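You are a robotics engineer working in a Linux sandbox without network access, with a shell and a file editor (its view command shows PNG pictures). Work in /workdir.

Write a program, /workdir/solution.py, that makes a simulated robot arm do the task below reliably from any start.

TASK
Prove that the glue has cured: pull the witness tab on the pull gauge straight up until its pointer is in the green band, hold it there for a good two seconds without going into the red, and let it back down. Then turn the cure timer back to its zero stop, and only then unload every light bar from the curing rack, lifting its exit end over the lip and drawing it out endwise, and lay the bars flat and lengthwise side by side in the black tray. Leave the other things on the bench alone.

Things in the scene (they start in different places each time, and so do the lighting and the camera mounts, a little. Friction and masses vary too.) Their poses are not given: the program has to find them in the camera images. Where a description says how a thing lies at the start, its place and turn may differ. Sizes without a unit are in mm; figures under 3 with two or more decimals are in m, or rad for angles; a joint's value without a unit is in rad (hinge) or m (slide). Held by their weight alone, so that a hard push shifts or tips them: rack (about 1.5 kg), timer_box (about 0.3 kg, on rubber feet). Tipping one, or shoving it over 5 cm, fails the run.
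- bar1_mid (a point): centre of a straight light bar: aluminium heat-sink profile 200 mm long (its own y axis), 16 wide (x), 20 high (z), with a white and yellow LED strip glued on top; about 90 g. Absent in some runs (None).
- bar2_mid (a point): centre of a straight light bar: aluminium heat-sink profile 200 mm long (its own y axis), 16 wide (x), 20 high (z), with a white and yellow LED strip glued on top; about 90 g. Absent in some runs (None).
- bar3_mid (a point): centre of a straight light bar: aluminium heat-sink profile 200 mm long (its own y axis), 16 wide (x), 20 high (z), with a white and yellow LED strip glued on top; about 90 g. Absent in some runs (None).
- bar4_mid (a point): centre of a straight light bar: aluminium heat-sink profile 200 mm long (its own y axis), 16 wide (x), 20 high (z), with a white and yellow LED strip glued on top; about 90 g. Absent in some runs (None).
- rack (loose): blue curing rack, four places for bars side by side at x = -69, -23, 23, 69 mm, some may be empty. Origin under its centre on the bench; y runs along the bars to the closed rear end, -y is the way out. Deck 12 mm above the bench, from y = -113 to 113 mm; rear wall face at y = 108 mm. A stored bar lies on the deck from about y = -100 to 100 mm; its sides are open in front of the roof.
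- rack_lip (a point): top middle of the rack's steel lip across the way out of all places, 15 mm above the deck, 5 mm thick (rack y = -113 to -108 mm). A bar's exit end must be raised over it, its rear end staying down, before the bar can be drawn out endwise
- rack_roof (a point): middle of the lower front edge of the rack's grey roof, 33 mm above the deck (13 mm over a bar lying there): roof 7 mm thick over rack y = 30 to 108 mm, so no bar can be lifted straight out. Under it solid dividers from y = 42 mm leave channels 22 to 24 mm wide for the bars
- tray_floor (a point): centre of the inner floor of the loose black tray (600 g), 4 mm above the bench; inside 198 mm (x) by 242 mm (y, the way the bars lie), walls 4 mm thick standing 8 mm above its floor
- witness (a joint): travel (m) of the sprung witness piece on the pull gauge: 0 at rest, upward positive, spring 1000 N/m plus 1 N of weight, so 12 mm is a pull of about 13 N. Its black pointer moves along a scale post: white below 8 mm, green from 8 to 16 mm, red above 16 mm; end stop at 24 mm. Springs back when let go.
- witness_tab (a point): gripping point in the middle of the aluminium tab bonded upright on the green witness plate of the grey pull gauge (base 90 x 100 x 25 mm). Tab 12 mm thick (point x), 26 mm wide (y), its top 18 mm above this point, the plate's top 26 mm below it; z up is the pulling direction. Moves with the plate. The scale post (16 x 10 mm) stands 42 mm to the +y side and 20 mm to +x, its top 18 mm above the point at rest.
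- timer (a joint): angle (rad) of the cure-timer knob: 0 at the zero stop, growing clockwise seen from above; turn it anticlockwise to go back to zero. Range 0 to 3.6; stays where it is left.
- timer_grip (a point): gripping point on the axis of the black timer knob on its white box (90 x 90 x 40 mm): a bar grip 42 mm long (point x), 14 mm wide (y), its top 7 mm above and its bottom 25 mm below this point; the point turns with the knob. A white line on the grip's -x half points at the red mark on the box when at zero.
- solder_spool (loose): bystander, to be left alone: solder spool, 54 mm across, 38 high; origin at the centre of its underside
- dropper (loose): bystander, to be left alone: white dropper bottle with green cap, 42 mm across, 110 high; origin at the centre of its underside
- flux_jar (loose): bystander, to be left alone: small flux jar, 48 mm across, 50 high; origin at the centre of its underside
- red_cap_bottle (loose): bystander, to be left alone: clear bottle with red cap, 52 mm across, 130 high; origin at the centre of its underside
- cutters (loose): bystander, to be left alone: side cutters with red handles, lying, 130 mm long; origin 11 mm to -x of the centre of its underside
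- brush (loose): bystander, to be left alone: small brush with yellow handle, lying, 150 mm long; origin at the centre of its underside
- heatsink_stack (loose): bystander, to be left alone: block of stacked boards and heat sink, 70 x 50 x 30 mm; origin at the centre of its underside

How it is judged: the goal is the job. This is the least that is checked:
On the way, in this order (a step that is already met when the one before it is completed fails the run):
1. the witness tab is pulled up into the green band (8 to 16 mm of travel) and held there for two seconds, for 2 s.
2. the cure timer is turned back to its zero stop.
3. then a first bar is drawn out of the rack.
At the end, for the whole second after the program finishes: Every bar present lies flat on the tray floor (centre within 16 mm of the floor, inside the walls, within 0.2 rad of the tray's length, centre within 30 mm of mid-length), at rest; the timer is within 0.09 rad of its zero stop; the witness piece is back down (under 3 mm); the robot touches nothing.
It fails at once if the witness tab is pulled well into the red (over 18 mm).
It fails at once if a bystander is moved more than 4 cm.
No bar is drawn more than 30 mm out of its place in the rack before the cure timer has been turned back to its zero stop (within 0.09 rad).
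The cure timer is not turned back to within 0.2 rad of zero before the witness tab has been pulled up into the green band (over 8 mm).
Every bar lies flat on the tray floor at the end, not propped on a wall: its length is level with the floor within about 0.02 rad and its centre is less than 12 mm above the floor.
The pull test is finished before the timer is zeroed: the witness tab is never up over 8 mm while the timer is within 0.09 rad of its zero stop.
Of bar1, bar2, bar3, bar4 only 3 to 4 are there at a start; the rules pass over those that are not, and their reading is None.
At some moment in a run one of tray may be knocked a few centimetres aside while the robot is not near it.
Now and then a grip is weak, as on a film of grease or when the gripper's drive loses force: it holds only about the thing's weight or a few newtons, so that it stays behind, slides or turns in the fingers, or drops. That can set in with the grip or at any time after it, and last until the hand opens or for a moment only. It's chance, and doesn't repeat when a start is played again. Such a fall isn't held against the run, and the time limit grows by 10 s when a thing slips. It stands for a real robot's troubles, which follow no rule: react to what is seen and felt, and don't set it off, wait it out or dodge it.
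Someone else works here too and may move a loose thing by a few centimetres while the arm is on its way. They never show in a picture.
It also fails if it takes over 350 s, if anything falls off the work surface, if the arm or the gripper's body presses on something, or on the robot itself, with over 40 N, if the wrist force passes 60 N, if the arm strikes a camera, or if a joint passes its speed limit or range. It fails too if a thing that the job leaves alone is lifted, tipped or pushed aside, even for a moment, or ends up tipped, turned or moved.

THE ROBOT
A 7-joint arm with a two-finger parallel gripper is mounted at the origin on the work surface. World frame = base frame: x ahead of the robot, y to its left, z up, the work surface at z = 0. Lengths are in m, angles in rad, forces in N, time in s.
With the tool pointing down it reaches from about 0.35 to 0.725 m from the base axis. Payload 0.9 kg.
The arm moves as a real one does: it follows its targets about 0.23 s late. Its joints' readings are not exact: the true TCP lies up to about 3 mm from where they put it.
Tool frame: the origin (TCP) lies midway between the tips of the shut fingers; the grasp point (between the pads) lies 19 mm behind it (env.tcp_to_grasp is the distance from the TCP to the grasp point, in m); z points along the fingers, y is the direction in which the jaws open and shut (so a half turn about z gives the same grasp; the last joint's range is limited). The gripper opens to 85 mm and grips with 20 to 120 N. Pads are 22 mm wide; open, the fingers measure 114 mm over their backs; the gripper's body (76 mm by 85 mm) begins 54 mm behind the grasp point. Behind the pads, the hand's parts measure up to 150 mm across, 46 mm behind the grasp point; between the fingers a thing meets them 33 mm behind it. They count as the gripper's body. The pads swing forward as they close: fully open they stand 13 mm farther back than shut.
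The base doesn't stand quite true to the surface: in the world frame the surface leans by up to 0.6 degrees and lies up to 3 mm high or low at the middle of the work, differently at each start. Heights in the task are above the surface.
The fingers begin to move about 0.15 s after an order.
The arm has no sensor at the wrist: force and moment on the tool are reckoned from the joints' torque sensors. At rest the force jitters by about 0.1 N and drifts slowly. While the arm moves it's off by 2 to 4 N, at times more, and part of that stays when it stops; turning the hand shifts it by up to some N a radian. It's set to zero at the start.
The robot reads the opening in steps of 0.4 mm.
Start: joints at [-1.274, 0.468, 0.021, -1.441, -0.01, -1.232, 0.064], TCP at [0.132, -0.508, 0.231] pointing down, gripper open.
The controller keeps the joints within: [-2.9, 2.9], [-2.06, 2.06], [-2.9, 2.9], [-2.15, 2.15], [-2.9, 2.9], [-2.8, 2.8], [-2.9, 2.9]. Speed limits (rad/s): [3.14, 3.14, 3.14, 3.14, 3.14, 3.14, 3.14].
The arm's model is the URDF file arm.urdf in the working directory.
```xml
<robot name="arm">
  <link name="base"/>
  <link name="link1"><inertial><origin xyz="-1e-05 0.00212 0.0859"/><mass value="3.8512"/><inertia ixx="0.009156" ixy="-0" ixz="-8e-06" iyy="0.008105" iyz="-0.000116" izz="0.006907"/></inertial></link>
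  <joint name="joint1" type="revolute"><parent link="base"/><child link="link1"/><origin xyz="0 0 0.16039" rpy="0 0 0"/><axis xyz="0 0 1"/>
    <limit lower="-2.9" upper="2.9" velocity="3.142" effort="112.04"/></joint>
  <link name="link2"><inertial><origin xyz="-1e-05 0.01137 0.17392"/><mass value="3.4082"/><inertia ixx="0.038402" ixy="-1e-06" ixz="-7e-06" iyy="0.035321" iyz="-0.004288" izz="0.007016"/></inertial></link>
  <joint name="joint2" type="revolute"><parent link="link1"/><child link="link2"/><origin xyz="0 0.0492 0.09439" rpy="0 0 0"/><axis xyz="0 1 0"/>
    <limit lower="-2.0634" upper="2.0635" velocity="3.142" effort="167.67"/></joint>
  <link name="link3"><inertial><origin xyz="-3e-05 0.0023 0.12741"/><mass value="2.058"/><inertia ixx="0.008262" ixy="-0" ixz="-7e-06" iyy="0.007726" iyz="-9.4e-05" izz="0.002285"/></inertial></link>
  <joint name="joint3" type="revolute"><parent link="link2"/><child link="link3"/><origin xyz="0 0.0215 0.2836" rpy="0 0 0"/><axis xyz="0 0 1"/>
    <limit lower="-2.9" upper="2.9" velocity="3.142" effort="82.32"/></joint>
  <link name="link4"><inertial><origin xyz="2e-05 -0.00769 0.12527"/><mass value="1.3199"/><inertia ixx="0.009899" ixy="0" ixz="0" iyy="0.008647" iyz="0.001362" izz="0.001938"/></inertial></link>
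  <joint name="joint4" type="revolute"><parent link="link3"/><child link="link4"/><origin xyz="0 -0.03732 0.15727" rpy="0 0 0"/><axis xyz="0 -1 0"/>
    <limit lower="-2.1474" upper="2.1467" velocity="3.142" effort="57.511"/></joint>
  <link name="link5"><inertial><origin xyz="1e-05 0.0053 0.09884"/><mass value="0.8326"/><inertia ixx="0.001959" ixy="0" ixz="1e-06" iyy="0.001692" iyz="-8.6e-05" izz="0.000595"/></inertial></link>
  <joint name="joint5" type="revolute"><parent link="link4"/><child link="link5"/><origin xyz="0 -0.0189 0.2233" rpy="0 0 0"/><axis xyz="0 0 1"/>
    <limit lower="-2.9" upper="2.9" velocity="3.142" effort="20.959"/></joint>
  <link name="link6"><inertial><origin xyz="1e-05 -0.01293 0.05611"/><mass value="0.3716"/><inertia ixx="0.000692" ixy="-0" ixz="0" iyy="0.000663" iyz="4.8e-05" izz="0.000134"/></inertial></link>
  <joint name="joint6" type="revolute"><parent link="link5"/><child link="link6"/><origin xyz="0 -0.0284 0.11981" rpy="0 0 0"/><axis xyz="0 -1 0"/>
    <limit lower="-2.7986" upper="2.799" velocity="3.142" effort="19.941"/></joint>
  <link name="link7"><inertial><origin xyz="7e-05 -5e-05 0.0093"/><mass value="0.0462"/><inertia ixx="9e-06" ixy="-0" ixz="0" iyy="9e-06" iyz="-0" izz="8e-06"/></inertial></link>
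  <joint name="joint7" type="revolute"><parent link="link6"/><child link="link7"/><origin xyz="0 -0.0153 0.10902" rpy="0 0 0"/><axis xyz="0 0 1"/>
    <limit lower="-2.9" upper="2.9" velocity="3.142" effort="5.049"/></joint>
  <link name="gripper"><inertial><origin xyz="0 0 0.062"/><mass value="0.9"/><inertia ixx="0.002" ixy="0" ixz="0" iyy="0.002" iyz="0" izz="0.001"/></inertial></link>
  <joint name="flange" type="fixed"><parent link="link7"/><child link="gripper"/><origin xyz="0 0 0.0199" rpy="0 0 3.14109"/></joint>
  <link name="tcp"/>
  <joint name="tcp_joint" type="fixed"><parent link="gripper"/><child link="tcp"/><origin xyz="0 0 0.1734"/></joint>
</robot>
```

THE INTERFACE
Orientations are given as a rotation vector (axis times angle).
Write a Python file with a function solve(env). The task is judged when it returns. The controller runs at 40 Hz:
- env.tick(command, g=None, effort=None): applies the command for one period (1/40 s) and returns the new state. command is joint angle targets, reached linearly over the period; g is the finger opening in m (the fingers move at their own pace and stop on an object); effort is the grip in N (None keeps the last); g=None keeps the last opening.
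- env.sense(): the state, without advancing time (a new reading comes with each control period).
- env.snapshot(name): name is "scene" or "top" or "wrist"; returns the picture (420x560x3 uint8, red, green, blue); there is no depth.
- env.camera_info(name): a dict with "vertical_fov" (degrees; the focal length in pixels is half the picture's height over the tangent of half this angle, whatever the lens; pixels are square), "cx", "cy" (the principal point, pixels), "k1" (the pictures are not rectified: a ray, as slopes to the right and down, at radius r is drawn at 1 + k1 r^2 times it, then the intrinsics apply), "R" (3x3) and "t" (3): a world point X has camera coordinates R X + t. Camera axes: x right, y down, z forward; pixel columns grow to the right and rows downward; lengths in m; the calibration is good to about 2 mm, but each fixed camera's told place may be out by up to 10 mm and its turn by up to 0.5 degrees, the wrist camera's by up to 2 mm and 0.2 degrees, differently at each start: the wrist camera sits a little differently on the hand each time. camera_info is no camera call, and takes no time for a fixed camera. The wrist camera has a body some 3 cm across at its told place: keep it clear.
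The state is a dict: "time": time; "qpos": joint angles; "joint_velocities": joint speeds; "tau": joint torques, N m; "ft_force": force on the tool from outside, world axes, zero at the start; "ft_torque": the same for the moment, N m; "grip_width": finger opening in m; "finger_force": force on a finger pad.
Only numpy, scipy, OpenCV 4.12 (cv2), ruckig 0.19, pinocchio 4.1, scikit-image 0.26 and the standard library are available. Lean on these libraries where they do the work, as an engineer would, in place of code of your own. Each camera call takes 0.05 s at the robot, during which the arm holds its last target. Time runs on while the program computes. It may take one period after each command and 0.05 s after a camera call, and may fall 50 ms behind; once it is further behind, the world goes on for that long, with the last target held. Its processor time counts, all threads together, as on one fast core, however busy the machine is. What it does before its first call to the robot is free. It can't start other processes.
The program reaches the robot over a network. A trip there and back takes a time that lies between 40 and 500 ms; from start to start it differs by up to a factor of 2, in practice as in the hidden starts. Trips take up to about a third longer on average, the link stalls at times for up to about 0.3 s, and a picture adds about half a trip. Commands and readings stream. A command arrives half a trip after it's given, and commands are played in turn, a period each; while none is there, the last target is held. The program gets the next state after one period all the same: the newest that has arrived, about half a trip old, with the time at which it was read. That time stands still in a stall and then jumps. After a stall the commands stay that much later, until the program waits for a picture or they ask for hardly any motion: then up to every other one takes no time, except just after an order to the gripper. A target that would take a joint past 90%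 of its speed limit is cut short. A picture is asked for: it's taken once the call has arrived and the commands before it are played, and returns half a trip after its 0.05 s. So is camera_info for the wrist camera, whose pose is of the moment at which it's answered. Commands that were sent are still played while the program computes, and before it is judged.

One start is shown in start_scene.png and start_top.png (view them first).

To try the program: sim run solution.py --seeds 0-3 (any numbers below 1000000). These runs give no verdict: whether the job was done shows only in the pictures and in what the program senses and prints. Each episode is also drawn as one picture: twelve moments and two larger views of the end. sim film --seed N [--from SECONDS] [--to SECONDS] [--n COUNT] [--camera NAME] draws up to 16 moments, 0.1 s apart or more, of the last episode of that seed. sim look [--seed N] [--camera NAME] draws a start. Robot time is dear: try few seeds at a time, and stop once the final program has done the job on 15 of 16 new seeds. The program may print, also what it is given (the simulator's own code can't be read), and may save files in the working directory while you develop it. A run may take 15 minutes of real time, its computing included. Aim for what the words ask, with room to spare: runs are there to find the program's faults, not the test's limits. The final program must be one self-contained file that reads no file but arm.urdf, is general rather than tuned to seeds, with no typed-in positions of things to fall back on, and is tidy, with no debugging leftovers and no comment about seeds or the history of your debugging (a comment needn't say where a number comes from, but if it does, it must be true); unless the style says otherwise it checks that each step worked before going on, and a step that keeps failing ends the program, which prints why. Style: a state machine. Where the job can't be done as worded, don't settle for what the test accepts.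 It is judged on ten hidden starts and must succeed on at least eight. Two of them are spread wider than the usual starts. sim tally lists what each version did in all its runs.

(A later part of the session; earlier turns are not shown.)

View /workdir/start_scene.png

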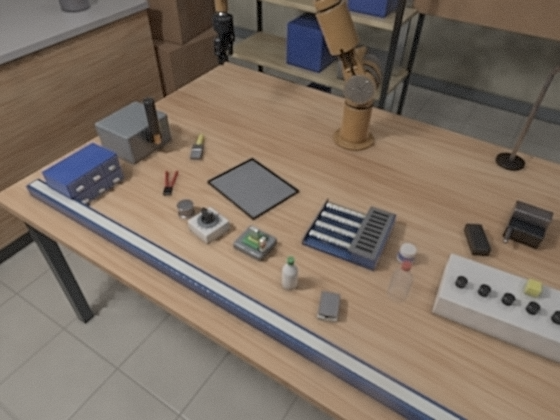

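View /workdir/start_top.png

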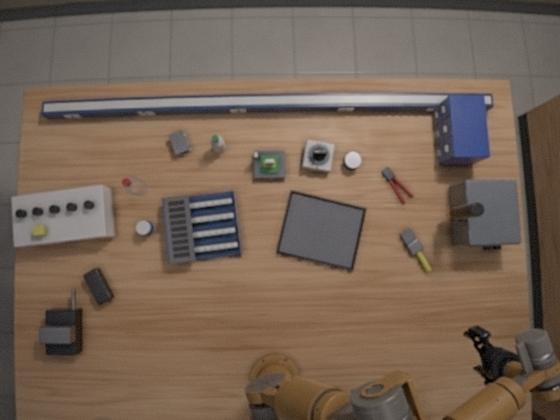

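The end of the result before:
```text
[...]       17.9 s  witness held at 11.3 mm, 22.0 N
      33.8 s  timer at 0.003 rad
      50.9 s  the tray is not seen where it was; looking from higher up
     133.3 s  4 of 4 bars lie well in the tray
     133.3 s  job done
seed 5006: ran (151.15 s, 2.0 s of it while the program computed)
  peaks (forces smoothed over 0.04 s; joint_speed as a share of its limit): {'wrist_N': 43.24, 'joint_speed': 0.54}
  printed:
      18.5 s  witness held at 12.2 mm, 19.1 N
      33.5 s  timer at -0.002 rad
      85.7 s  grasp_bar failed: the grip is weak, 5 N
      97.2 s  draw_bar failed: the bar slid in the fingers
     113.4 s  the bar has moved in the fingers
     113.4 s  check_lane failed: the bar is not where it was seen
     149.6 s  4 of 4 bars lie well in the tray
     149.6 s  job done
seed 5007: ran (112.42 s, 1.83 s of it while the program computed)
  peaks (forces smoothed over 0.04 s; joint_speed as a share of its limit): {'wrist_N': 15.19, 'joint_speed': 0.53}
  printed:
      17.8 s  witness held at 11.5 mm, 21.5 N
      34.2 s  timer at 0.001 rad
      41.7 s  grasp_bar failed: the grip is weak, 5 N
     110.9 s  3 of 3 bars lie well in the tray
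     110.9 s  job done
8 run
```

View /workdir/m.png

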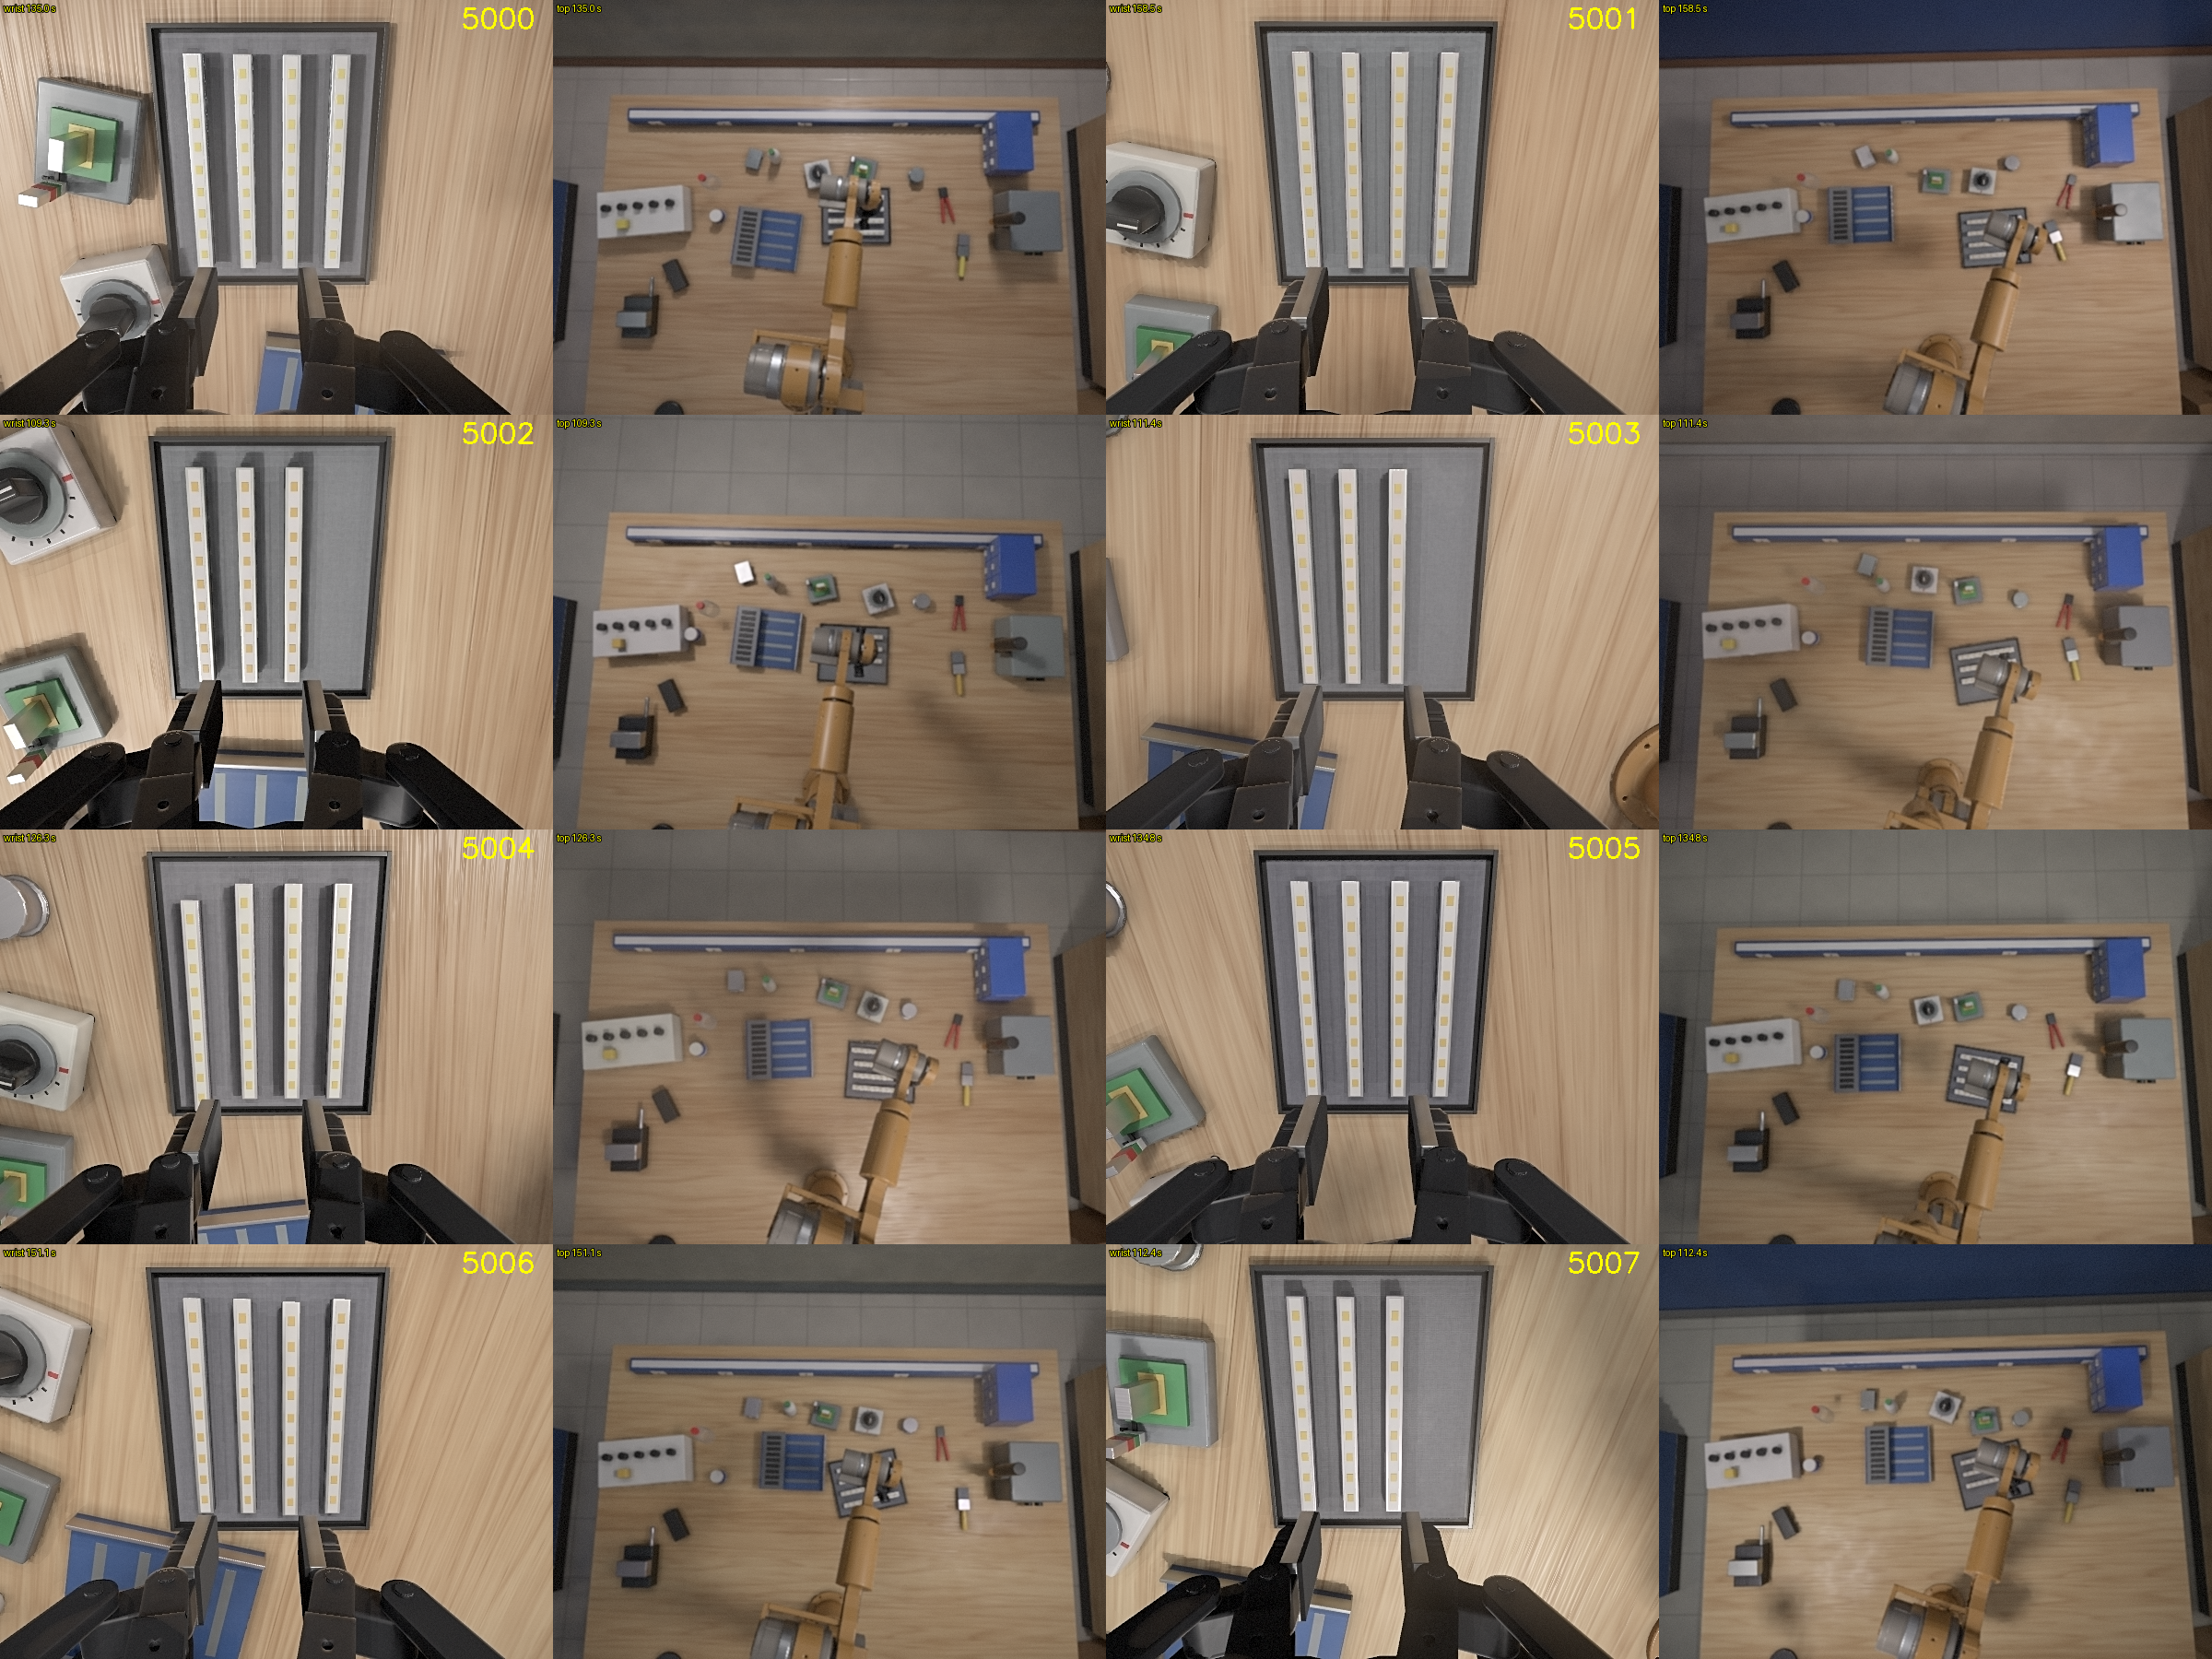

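```bash
cd /workdir; sim film --seed 5006 --from 92 --to 122 --n 16 --camera wrist; ls -t pics | head -1
```

View /workdir/pics/part_2_5006.png

```text
picture: /workdir/pics/part_2_5006.png
part_2_5006.png
```

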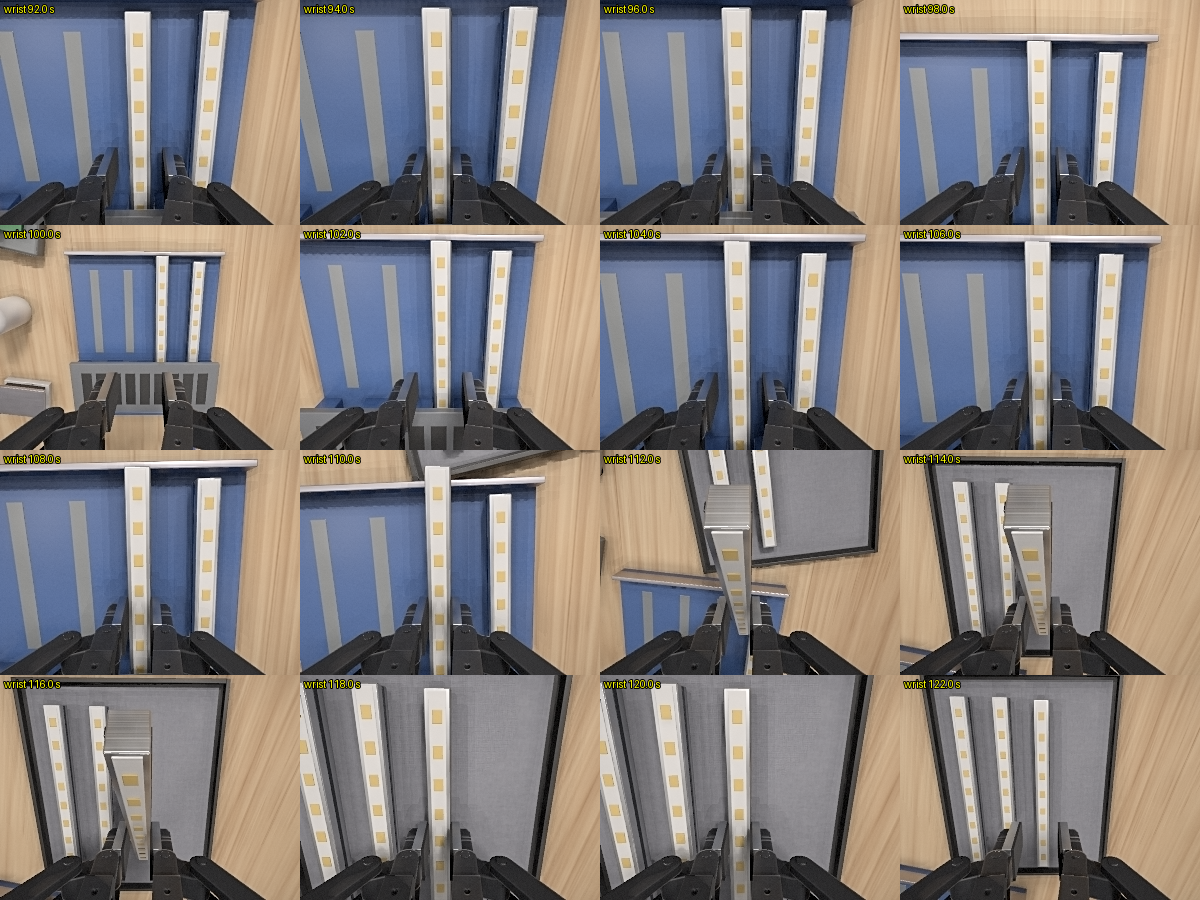

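```bash
cd /workdir; sim film --seed 5006 --from 104.5 --to 112 --n 16 --camera wrist; sim film --seed 5006 --from 108.5 --to 112 --n 8 --camera scene
```

View /workdir/pics/part_3_5006.png

View /workdir/pics/part_4_5006.png

```text
picture: /workdir/pics/part_3_5006.png
picture: /workdir/pics/part_4_5006.png
```

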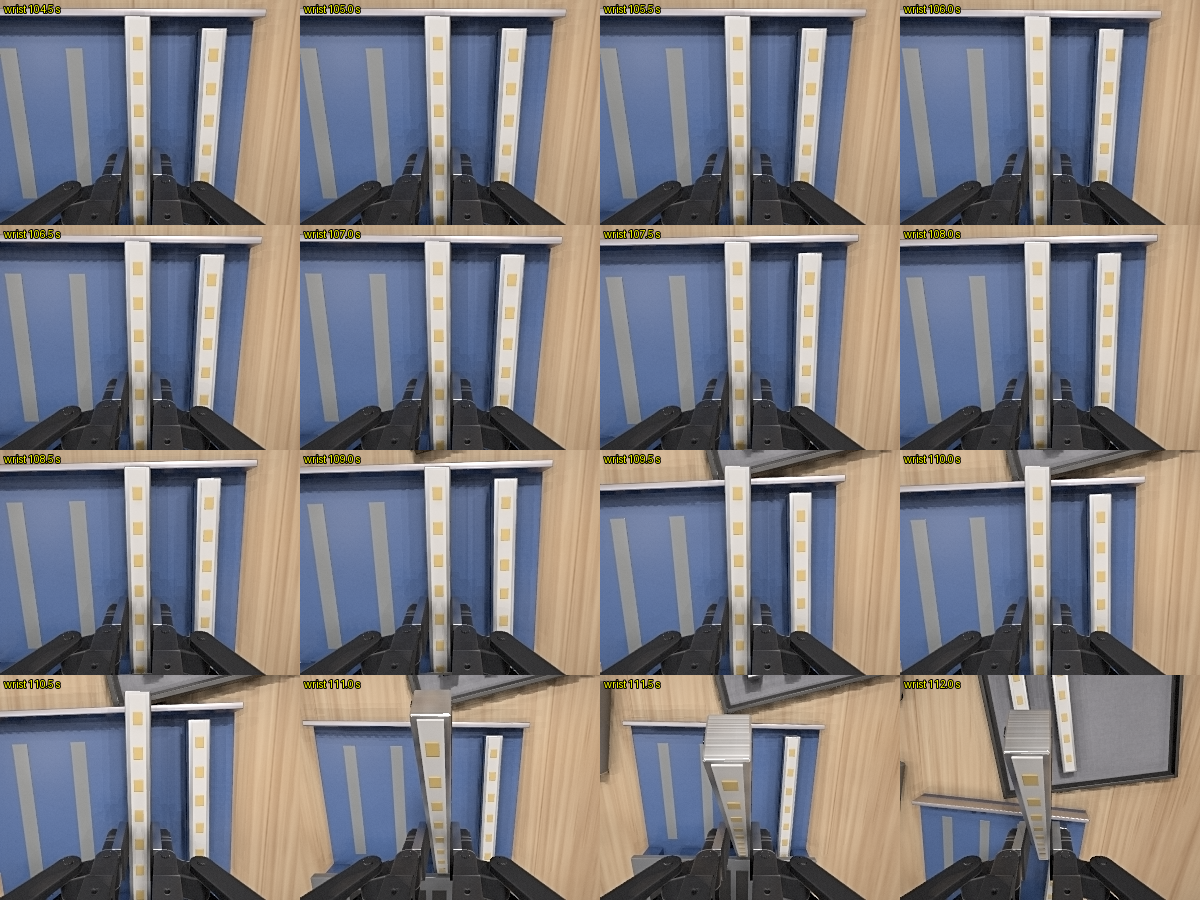

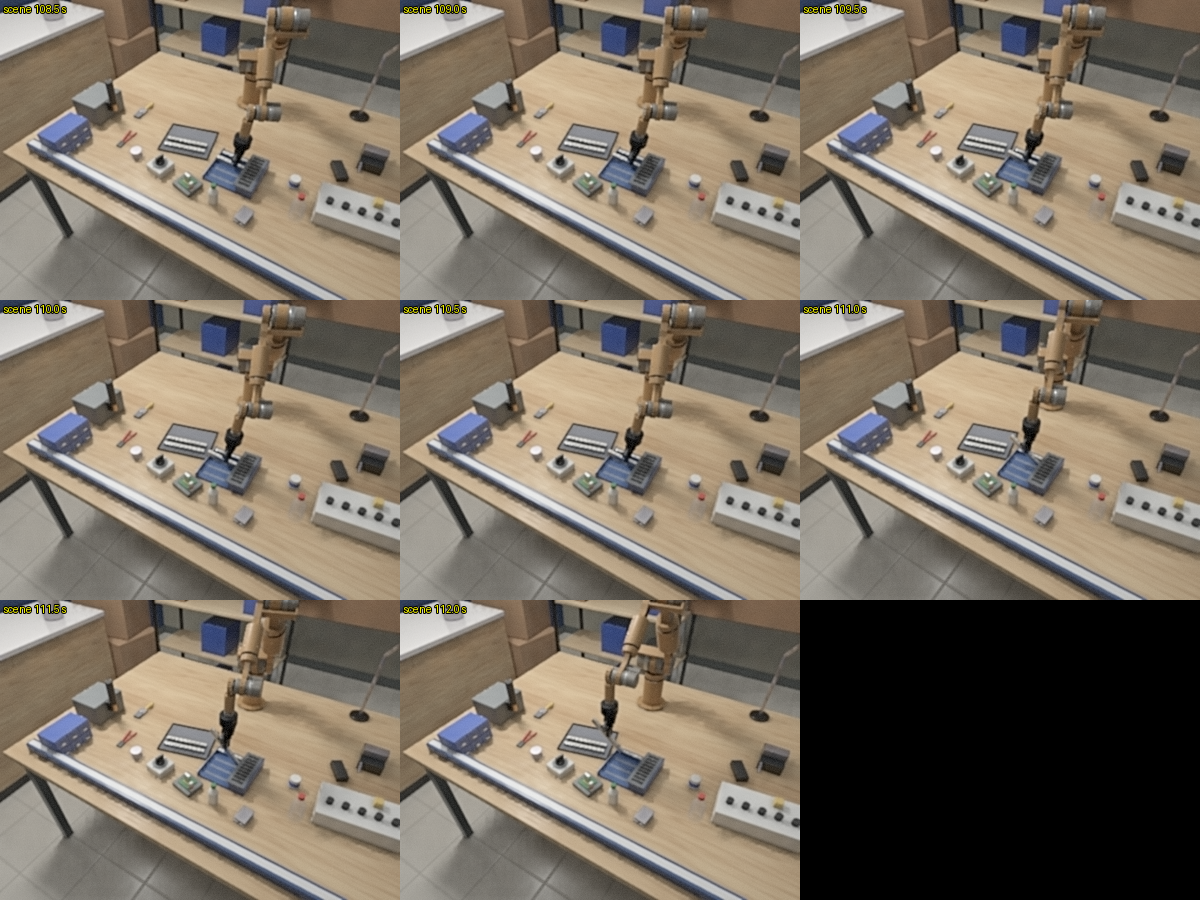

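```bash
cd /workdir && cat p3.py
```

```bash
cd /workdir && cat p0.py p1a.py p1b.py
```

```bash
cd /workdir && cat p2.py dbg.py dev.py injc.py; ls d; sim tally
```

```text

# ---------------------------------------------------------------- the job

CLEAR = 0.16          # TCP height that passes over everything on the bench
CARRY = 0.105         # height of a carried bar's underside, above the timer and the gauge
PULL = 0.012          # the middle of the green band
LANES = np.array([63, 21, -21, -63]) * MM
LANE_ROOM = 0.036     # bar spacing that leaves room for a finger
MOST_FAILURES = 5
TIME_LIMIT = 335


def within_reach(point, inner=0.35, outer=0.70):
    radius = np.hypot(*point[:2])
    return np.r_[point[:2] * np.clip(radius, inner, outer) / radius, point[2]]


def bar_ends(bar):
    return apply(bar, [(0, -0.1, 0), (0, 0.1, 0)])


def in_slot(rack, bar):
    """Whether the bar's rear end is under the roof, or too near it to be lifted."""
    local = relative(rack, bar)
    x, y, z = bar_ends(local)[1] / MM
    return abs(x) < 100 and ROOF_Y - 10 < y < 125 and z < DECK + 15 and abs(yaw_of(local)) < 0.5


def stored(rack, bar):
    """Whether the bar lies on the deck behind the lip."""
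    return in_slot(rack, bar) and bar_ends(relative(rack, bar))[0, 1] > (LIP_Y - 2) * MM


def over_rack(rack, points):
    """Whether any of the points is over the rack."""
    return bool((np.abs(apply(np.linalg.inv(rack), points)[:, :2]) < (0.103, 0.113)).all(1).any())


def seated(view, bar, rack):
    """A slotted bar's pose, given that its rear end is on the deck and the rest on the deck or the lip."""
    x, rear_y, _ = bar_ends(local := relative(rack, bar))[1]
    slope = 0.0 if stored(rack, bar) else np.arctan2((LIP_TOP - DECK) * MM, rear_y - LIP_Y * MM)
    guess = rack @ pose(x, rear_y, DECK * MM, yaw_of(local), -slope) @ pose(y=-0.1)
    return fit_leds(view, view.project(apply(bar, LEDS[:6])), LEDS[:6], guess, (0.03, 0.03, 0, 0.3, 0))[0]


def same_bar(bar, found, leeway):
    """Which of the bars found is a known one, out by up to leeway (x, y, z in its own frame)."""
    found = [aligned(T, bar) for T in found]
    misses = [np.abs(relative(bar, T)[:3, 3] / leeway).max() for T in found]
    if not found or min(misses) > 1:
        raise StepFailed("the bar is not where it was seen")
    return found[np.argmin(misses)]


def well_laid(tray, bar):
    local = relative(tray, bar)
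    return bool((np.abs(bar_ends(local)[:, :2]) < (0.09, 0.119)).all()
                and abs(wrap(yaw_of(local), np.pi)) < 0.12 and local[2, 3] < (TRAY_FLOOR + 6) * MM)


def drawn_pose(x, rear_y):
    """A bar in the rack frame: rear end just off the deck, underside 6 mm over the lip."""
    rear_z = (DECK + 1.5) * MM
    slope = np.arctan2((LIP_TOP + 6) * MM - rear_z, rear_y - LIP_Y * MM)
    return pose(x, rear_y, rear_z, roll=-slope) @ pose(y=-0.1)


class Job:
    """The state machine: each state is a method that returns the next state."""

    def __init__(self, env):
        self.env, self.arm = env, Arm(env)
        self.home = self.arm.target      # the start pose, out of the top camera's way
        self.gauge = self.timer = self.rack = self.tray = None
        self.total = 3          # bars in the job, at least
        self.laid = []          # bars put down so far, in the tray frame
        self.bar = None         # the bar being fetched
        self.held = None        # its pose in the tool frame
        self.spots = None       # where its LEDs show in the wrist picture
        self.rack_empty = False
        self.tray_heights = []  # measured heights of the bench under the tray
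        self.failures = Counter()

    def run(self):
        state, chooser = self.survey, None
        while state:
            if self.arm.state["time"] > TIME_LIMIT:
                self.say(f"giving up: out of time before {state.__name__}")
                return
            try:
                following = state()
                if following == self.grasp_bar:
                    chooser = state
                state = following
            except StepFailed as why:
                self.say(f"{state.__name__} failed: {why}")
                step = (state.__name__, len(self.laid))
                self.failures[step] += 1
                name, state = state.__name__, self.recover(state, chooser)
                if self.failures[step] >= MOST_FAILURES:
                    self.say(f"giving up: {name} keeps failing ({why})")
                    return
        self.say("job done")

    def recover(self, failed, chooser):
        """Makes the hand safe after a failure; returns the state to go on with."""
        self.arm.settle()
        if failed in (self.carry_bar, self.check_lane) and self.arm.holds():
            return self.carry_bar
        self.let_go()
        return {self.grasp_bar: chooser, self.draw_bar: self.choose_bar, self.search_bench: self.choose_bar,
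                self.carry_bar: self.inspect_tray, self.check_lane: self.inspect_tray,
                self.lay_bar: self.inspect_tray}.get(failed, failed)

    def say(self, text):
        print(f"{self.arm.state['time']:6.1f} s  {text}")

    def let_go(self):
        """Frees the hand and takes it straight up."""
        arm = self.arm
        self.held = None
        try:
            if arm.opening == 0:
                arm.open(max(0.03, arm.state["grip_width"] + 0.012))
            arm.rise_to(0.12)
        except StepFailed as why:
            self.say(f"could not back away: {why}")

    def nudge(self):
        """A shift of the viewpoint after repeated failures, in case glare was their cause."""
        most = max((count for (_, laid), count in self.failures.items() if laid == len(self.laid)), default=0)
        return np.array({2: (0.03, 0, 0.02), 3: (-0.03, 0, 0.02), 4: (0, -0.025, 0.03)}.get(most, (0, 0, 0)))

    def look_from(self, point, yaw):
        self.arm.rise_to(min(CLEAR, point[2]) - 0.04)
        self.arm.swing(hand(within_reach(point + self.nudge()), yaw))
        return self.arm.look()

    def survey(self):
        """Calibrates the wrist camera and finds the things roughly in the top picture."""
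        self.arm.calibrate()
        view = self.top_view()
        self.gauge, self.timer, self.rack, self.tray = (
            locate_roughly(view, name) for name in ("gauge", "timer", "rack", "tray"))
        return self.pull_test

    def overview(self, name, offset, locate):
        """Measures the named thing from the given place over it; returns the picture.
        Follows it if it has moved, and asks the top camera if it is not there."""
        for _ in range(4):
            known = getattr(self, name)
            view = self.look_from(apply(known, offset), np.clip(yaw_of(known), -0.7, 0.7) - np.pi / 2)
            try:
                setattr(self, name, locate(view, known))
            except StepFailed as why:
                self.say(f"{why}; asking the top camera")
                self.arm.swing(self.home)
                self.arm.settle()
                setattr(self, name, locate_roughly(self.top_view(), name))
                continue
            if np.linalg.norm((getattr(self, name) - known)[:2, 3]) < 0.02:
                return view
        raise StepFailed(f"the {name} cannot be pinned down")

    def view_tray(self):
        return self.overview("tray", (0, 0, 0.24),
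                             lambda view, known: locate_tray(view, known, self.arm.actual[:3, 3]))

    def top_view(self):
        return View(self.env.snapshot("top"), self.env.camera_info("top"))

    def hover(self, place, measure, tolerance=0.004):
        """Goes to place() and measures again from there, until the two agree."""
        for _ in range(4):
            aim = place()
            self.arm.line(aim, guard=20)
            measure(self.arm.look())
            if np.linalg.norm(place()[:3, 3] - aim[:3, 3]) < tolerance:
                return
        raise StepFailed("the measurements do not agree")

    # ------------------------------------------------------------ pull test

    def pull_test(self):
        arm = self.arm

        def measure(view):
            self.gauge = locate_gauge(view, self.gauge)

        def over(height):
            return hand(apply(self.gauge, (0, 0, height * MM)), yaw_of(self.gauge) - np.pi / 2)

        def travel():
            view = arm.look()
            guess = shifted(self.gauge, (arm.actual[2, 3] - rest_height) * UP)
            plate, share = fit_edges(view, GLUE, guess, (0.001, 0, 0.01, 0, 0, 0), (20, 10, 4, 2))
            if share < 0.4:
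                raise StepFailed("the witness plate is not recognised")
            return plate[2, 3] - self.gauge[2, 3]

        arm.open(0.045, wait=False)
        self.overview("gauge", (0, 0, CLEAR), locate_gauge)
        self.hover(lambda: over(TAB_TOP + 20), measure)
        arm.line(over(TAB_TOP - 30), 0.06, guard=12)
        arm.settle()
        arm.grip(0.012, 40)
        rest, rest_height = arm.target, arm.actual[2, 3]
        zero, unloaded = travel(), arm.force()

        # The arm yields to the spring, so the pull is topped up to the travel that is seen.
        seen = 0.0
        for _ in range(4):
            arm.line(shifted(arm.target, 1.4 * (PULL - seen) * UP), 0.015)
            seen = travel() - zero
            if arm.actual[2, 3] - rest_height - seen > 0.003:
                raise StepFailed("the tab slid in the fingers")
            if seen > PULL - 0.0015:
                break
        arm.wait(2.2)
        kept, pull = travel() - zero, (unloaded - arm.force())[2]
        if not (0.0095 < min(seen, kept) and max(seen, kept) < 0.015 and pull > 7):
            raise StepFailed(f"the tab is at {kept / MM:.1f} mm and pulls with {pull:.1f} N")
        self.say(f"witness held at {kept / MM:.1f} mm, {pull:.1f} N")

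        arm.line(shifted(rest, (0.001 + arm.actual[2, 3] - rest_height - kept) * UP), 0.015, guard=30)
        arm.settle()
        arm.open(0.045)
        if travel() - zero > 0.0025:
            raise StepFailed("the witness has not gone back down")
        arm.rise_to(0.12)
        return self.zero_timer

    # ------------------------------------------------------------ timer

    def zero_timer(self):
        arm, angle = self.arm, None

        def measure(view):
            nonlocal angle
            self.timer, angle = locate_timer(view, self.timer)

        def over(height):
            return hand(apply(self.timer, (0, 0, height * MM)), yaw + wrap(yaw_of(self.timer) - angle - yaw, np.pi))

        arm.open(0.05, wait=False)
        measure(self.overview("timer", (0, 0, CLEAR), lambda view, known: locate_timer(view, known)[0]))
        for _ in range(4):
            if angle < 0.04:
                self.say(f"timer at {angle:.3f} rad")
                arm.rise_to(CLEAR)
                return self.choose_bar
            # Turning anticlockwise lowers joint 7: of the grips half a turn apart, take the one
            # that centres the stroke in the joint's range.
            bearing = np.arctan2(self.timer[1, 3], self.timer[0, 3])
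            joint7 = wrap(bearing - (yaw_of(self.timer) - angle / 2), np.pi) + angle / 2
            joint7 -= np.pi * (joint7 > 2.78)
            yaw = bearing - joint7
            arm.swing(hand(arm.target[:3, 3], yaw))
            self.hover(lambda: over(KNOB_TOP + 20), measure)
            arm.line(over(KNOB_TOP - 24), 0.06, guard=12)
            arm.settle()
            arm.grip(0.014, 40)
            start, stroke = arm.target, min(angle + 0.015, arm.q[6] + 2.83)
            self.say(f"turning the timer back from {angle:.2f} rad")
            arm.follow(lambda s: start @ pose(yaw=-s * stroke), stroke / 0.7, guard=25)
            arm.settle()
            arm.open(0.05)
            arm.rise_to(0.125)
            measure(arm.look())
        raise StepFailed(f"the timer still stands at {angle:.2f} rad")

    # ------------------------------------------------------------ fetching a bar

    def count(self, bars):
        waiting = sum(in_slot(self.rack, bar) for bar in bars)
        self.total = min(len(SLOTS), max(self.total, waiting + len(self.laid)))

    def choose_bar(self):
        """Looks over the rack and picks the next bar: a displaced one first, else the farthest."""
        self.arm.open(0.032, wait=False)
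        view = self.overview("rack", (0, -0.015, 0.18), locate_rack)
        bars = upright_bars(view, self.rack)
        propped = self.rack[2, 3] + ((DECK + LIP_TOP) / 2 + SIDE_TOP) * MM
        bars += toppled_bars(view, self.rack, bars, propped)
        bars = [bar for bar in bars if over_rack(self.rack, bar_ends(bar))]
        self.count(bars)
        self.rack_empty = not bars
        if not bars:
            return self.inspect_tray
        self.bar = max(bars, key=lambda bar: (not stored(self.rack, bar), np.hypot(*bar[:2, 3])))
        return self.grasp_bar

    def grasp_bar(self):
        arm, slotted = self.arm, in_slot(self.rack, self.bar)

        def facing(bar):
            """The same bar, end for end if joint 7 could not reach it otherwise."""
            least = np.arctan2(bar[1, 3], bar[0, 3]) - 1.2
            return bar if (yaw_of(bar) - least) % (2 * np.pi) < np.pi else bar @ pose(yaw=np.pi)

        def over(height):
            """In the middle, for balance, but never close to the roof."""
            along = min(0.0, -0.004 - relative(self.rack, self.bar)[1, 3]) if slotted else 0.0
            return self.bar @ hand((0, along, height * MM), -np.pi / 2)

        def measure(view):
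            self.bar = facing(same_bar(self.bar, all_bars(view, self.rack, self.bar[2, 3]), (0.018, 0.07, 0.03)))

        if slotted:
            arm.open(0.032, wait=False)
            arm.line(shifted(over(55), self.nudge()), guard=20)
            view = arm.look()
            bars = upright_bars(view, self.rack)
            self.bar = seated(view, same_bar(self.bar, bars, (0.006, 0.008, 0.012)), self.rack)
            self.count(bars)
            if self.nudge().any():
                arm.line(over(55), guard=20)
            arm.line(over(5), 0.06, guard=12)
        else:
            arm.open(0.034, wait=False)
            self.bar = facing(self.bar)
            arm.swing(hand(np.r_[self.bar[:2, 3], CLEAR], yaw_of(self.bar) - np.pi / 2))
            self.hover(lambda: over(95), measure, 0.008)
            if in_slot(self.rack, self.bar):
                return self.choose_bar
            arm.line(over(45), 0.1, guard=12)
            arm.line(over(7), 0.04, guard=12)
        arm.settle()
        arm.grip(0.018, 30)

        view = arm.look()
        arm.check_grip()
        held = relative(arm.actual, self.bar)
        held[1, 3] = 0.0
        spots = led_spots(view)
        self.spots = spots[cdist(spots, view.project(apply(arm.actual @ held, LEDS))).min(1) < 10]
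        if slotted and len(self.spots) < 3:
            raise StepFailed("the bar is not in the fingers as planned")
        self.held = held
        return self.draw_bar if slotted else self.carry_bar

    def unmoved(self, view):
        """Whether the held bar's LEDs show where they did when it was gripped."""
        spots = led_spots(view)
        if not len(spots):
            return False
        shifts = cdist(self.spots, spots).min(1)
        return np.sum(shifts < 4) >= 3 and shifts[np.argmin(self.spots[:, 1])] < 4

    def move_bar(self, T, speed, **checks):
        self.arm.line(T @ np.linalg.inv(self.held), speed, holding=True, **checks)

    def draw_bar(self):
        """Raises the exit end over the lip and draws the bar out from under the roof."""
        arm, to_tool = self.arm, np.linalg.inv(self.held)
        x, first, _ = bar_ends(relative(self.rack, self.bar))[1]
        x = SLOTS[np.argmin(np.abs(SLOTS * MM - x))] * MM
        last = min(first, (ROOF_Y - 16) * MM)
        # The guard is wider here because the press of the closing pads comes off.
        self.move_bar(self.rack @ drawn_pose(x, first), 0.03, turning=0.15, guard=22)
        if not self.unmoved(arm.look()):
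            raise StepFailed("the bar's end did not come up with the hand")
        # A short first stroke, so that a bar caught on the lip cannot drag the rack far.
        for start, end in pairwise(sorted({first, max(first - 0.025, last), last}, reverse=True)):
            arm.follow(lambda s: self.rack @ drawn_pose(x, start + s * (end - start)) @ to_tool,
                       (start - end) / 0.06, guard=10, holding=True)
            if not self.unmoved(arm.look()):
                raise StepFailed("the bar slid in the fingers")
        arm.check_grip()
        return self.carry_bar

    # ------------------------------------------------------------ laying it down

    def free_lane(self):
        """The place across the tray for the next bar."""
        taken = [bar_ends(bar)[:, 0] for bar in self.laid]

        def room(x):
            return min((max(ends.min() - x, x - ends.max()) for ends in taken), default=1.0)

        places = np.linspace(0.07, -0.07, 141)
        if np.hypot(*apply(self.tray, (LANES[-1], 0, 0))[:2]) > 0.34:      # else pack them away from the base
            places = np.r_[LANES, places]
        return next((x for x in places if room(x) >= LANE_ROOM), max(places, key=room))

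    def carry_bar(self):
        """Takes the bar over its lane; over the middle of an empty tray, for the better view."""
        bar = self.arm.target @ self.held
        over_lane = self.tray @ pose(self.free_lane() if self.laid else 0.0, -0.012)
        over_lane[2, 3] = height = self.timer[2, 3] + CARRY
        self.move_bar(pose(*bar[:2, 3], height, yaw_of(bar)), 0.12, guard=22)
        self.move_bar(over_lane, 0.25, guard=20)
        return self.check_lane

    def look_at_held(self):
        """A wrist picture; if the bar has moved in the fingers, it is measured again."""
        arm = self.arm
        view = arm.look()
        if not arm.holds():
            raise StepFailed("the fingers lost their hold")
        if len(self.spots) >= 3 and not self.unmoved(view):
            self.say("the bar has moved in the fingers")
            self.spots = self.spots[:0]
            bar = arm.actual @ self.held
            found = upright_bars(view, self.rack, bar[2, 3] + BAR_TOP * MM)
            self.held = relative(arm.actual, same_bar(bar, found, (0.006, 0.07, 0.03)))
        return view

    def check_lane(self):
        """Finds the tray, which may have been knocked aside, and the bars that lie in it."""
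        for attempt in range(3):
            view, expected = self.look_at_held(), self.tray
            try:
                self.tray = locate_tray(view, expected, self.arm.actual[:3, 3])
                if np.linalg.norm((self.tray - expected)[:2, 3]) < 0.025:
                    break
            except StepFailed:
                if attempt:         # the measurement from higher up stands
                    break
            self.say("the tray is not seen where it was; looking from higher up")
            self.view_tray()
            self.carry_bar()
        else:
            raise StepFailed("the tray keeps moving")
        self.tray_heights.append(self.tray[2, 3])
        self.tray[2, 3] = np.median(self.tray_heights)
        seen = [relative(self.tray, bar) for bar in upright_bars(view, self.rack)]
        seen = [bar for bar in seen if abs(bar[2, 3] - TRAY_FLOOR * MM) < 0.005]
        self.laid = [next((bar for bar in seen if abs(bar[0, 3] - known[0, 3]) < 0.02), known)
                     for known in self.laid]
        return self.lay_bar

    def lay_bar(self):
        arm, lane = self.arm, self.free_lane()
        free = arm.force()
        self.move_bar(self.tray @ pose(lane, 0, 0.045), 0.12, guard=15)
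        for gap in (10, 5.5, 1):        # mm above the floor; stops early if the floor is felt
            self.move_bar(self.tray @ pose(lane, 0, (TRAY_FLOOR + gap) * MM), 0.05, guard=12)
            arm.settle()
            if (arm.force() - free)[2] > 6:
                break
        self.laid.append(relative(self.tray, arm.target @ self.held))
        self.held = None
        arm.open(max(0.026, arm.state["grip_width"] + 0.008))
        self.say(f"bar {len(self.laid)} of {self.total} is put down")
        arm.rise_to(0.12)
        return self.choose_bar

    # ------------------------------------------------------------ checking and tidying up

    def strays(self, bars):
        """The bars that are neither in the tray as they should be nor still waiting on the rack."""
        return [bar for bar in bars if not well_laid(self.tray, bar)
                and (self.rack_empty or not over_rack(self.rack, bar[None, :3, 3]))]

    def inspect_tray(self):
        """Counts the bars that lie well, and goes after any that does not."""
        view = self.view_tray()
        bars = all_bars(view, self.rack, self.tray[2, 3] + TRAY_FLOOR * MM)
        self.laid = [relative(self.tray, bar) for bar in bars if well_laid(self.tray, bar)]
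        self.say(f"{len(self.laid)} of {self.total} bars lie well in the tray")
        if len(self.laid) >= self.total:
            return None if self.rack_empty else self.choose_bar
        if strays := self.strays(bars):
            self.bar = max(strays, key=lambda bar: bar[2, 3])
            return self.grasp_bar
        return self.search_bench

    def search_bench(self):
        """Looks for a dropped bar along the way from the tray to the rack."""
        start, end = self.tray[:3, 3], apply(self.rack, (0, -0.1, 0))
        places = [(start + end) / 2, end]
        if self.rack_empty:
            places += [place + (x, 0, 0) for x in (-0.14, 0.14) for place in (end, start)]
            places += [start + (0, -0.15, 0)]
        for place in places:
            view = self.look_from(np.r_[place[:2], 0.22], yaw_of(self.rack) - np.pi / 2)
            if strays := self.strays(all_bars(view, self.rack, (start[2] + end[2]) / 2)):
                self.bar = max(strays, key=lambda bar: bar[2, 3])
                return self.grasp_bar
        if self.rack_empty:
            raise StepFailed("a bar is missing")
        return self.choose_bar


def solve(env):
    Job(env).run()
```

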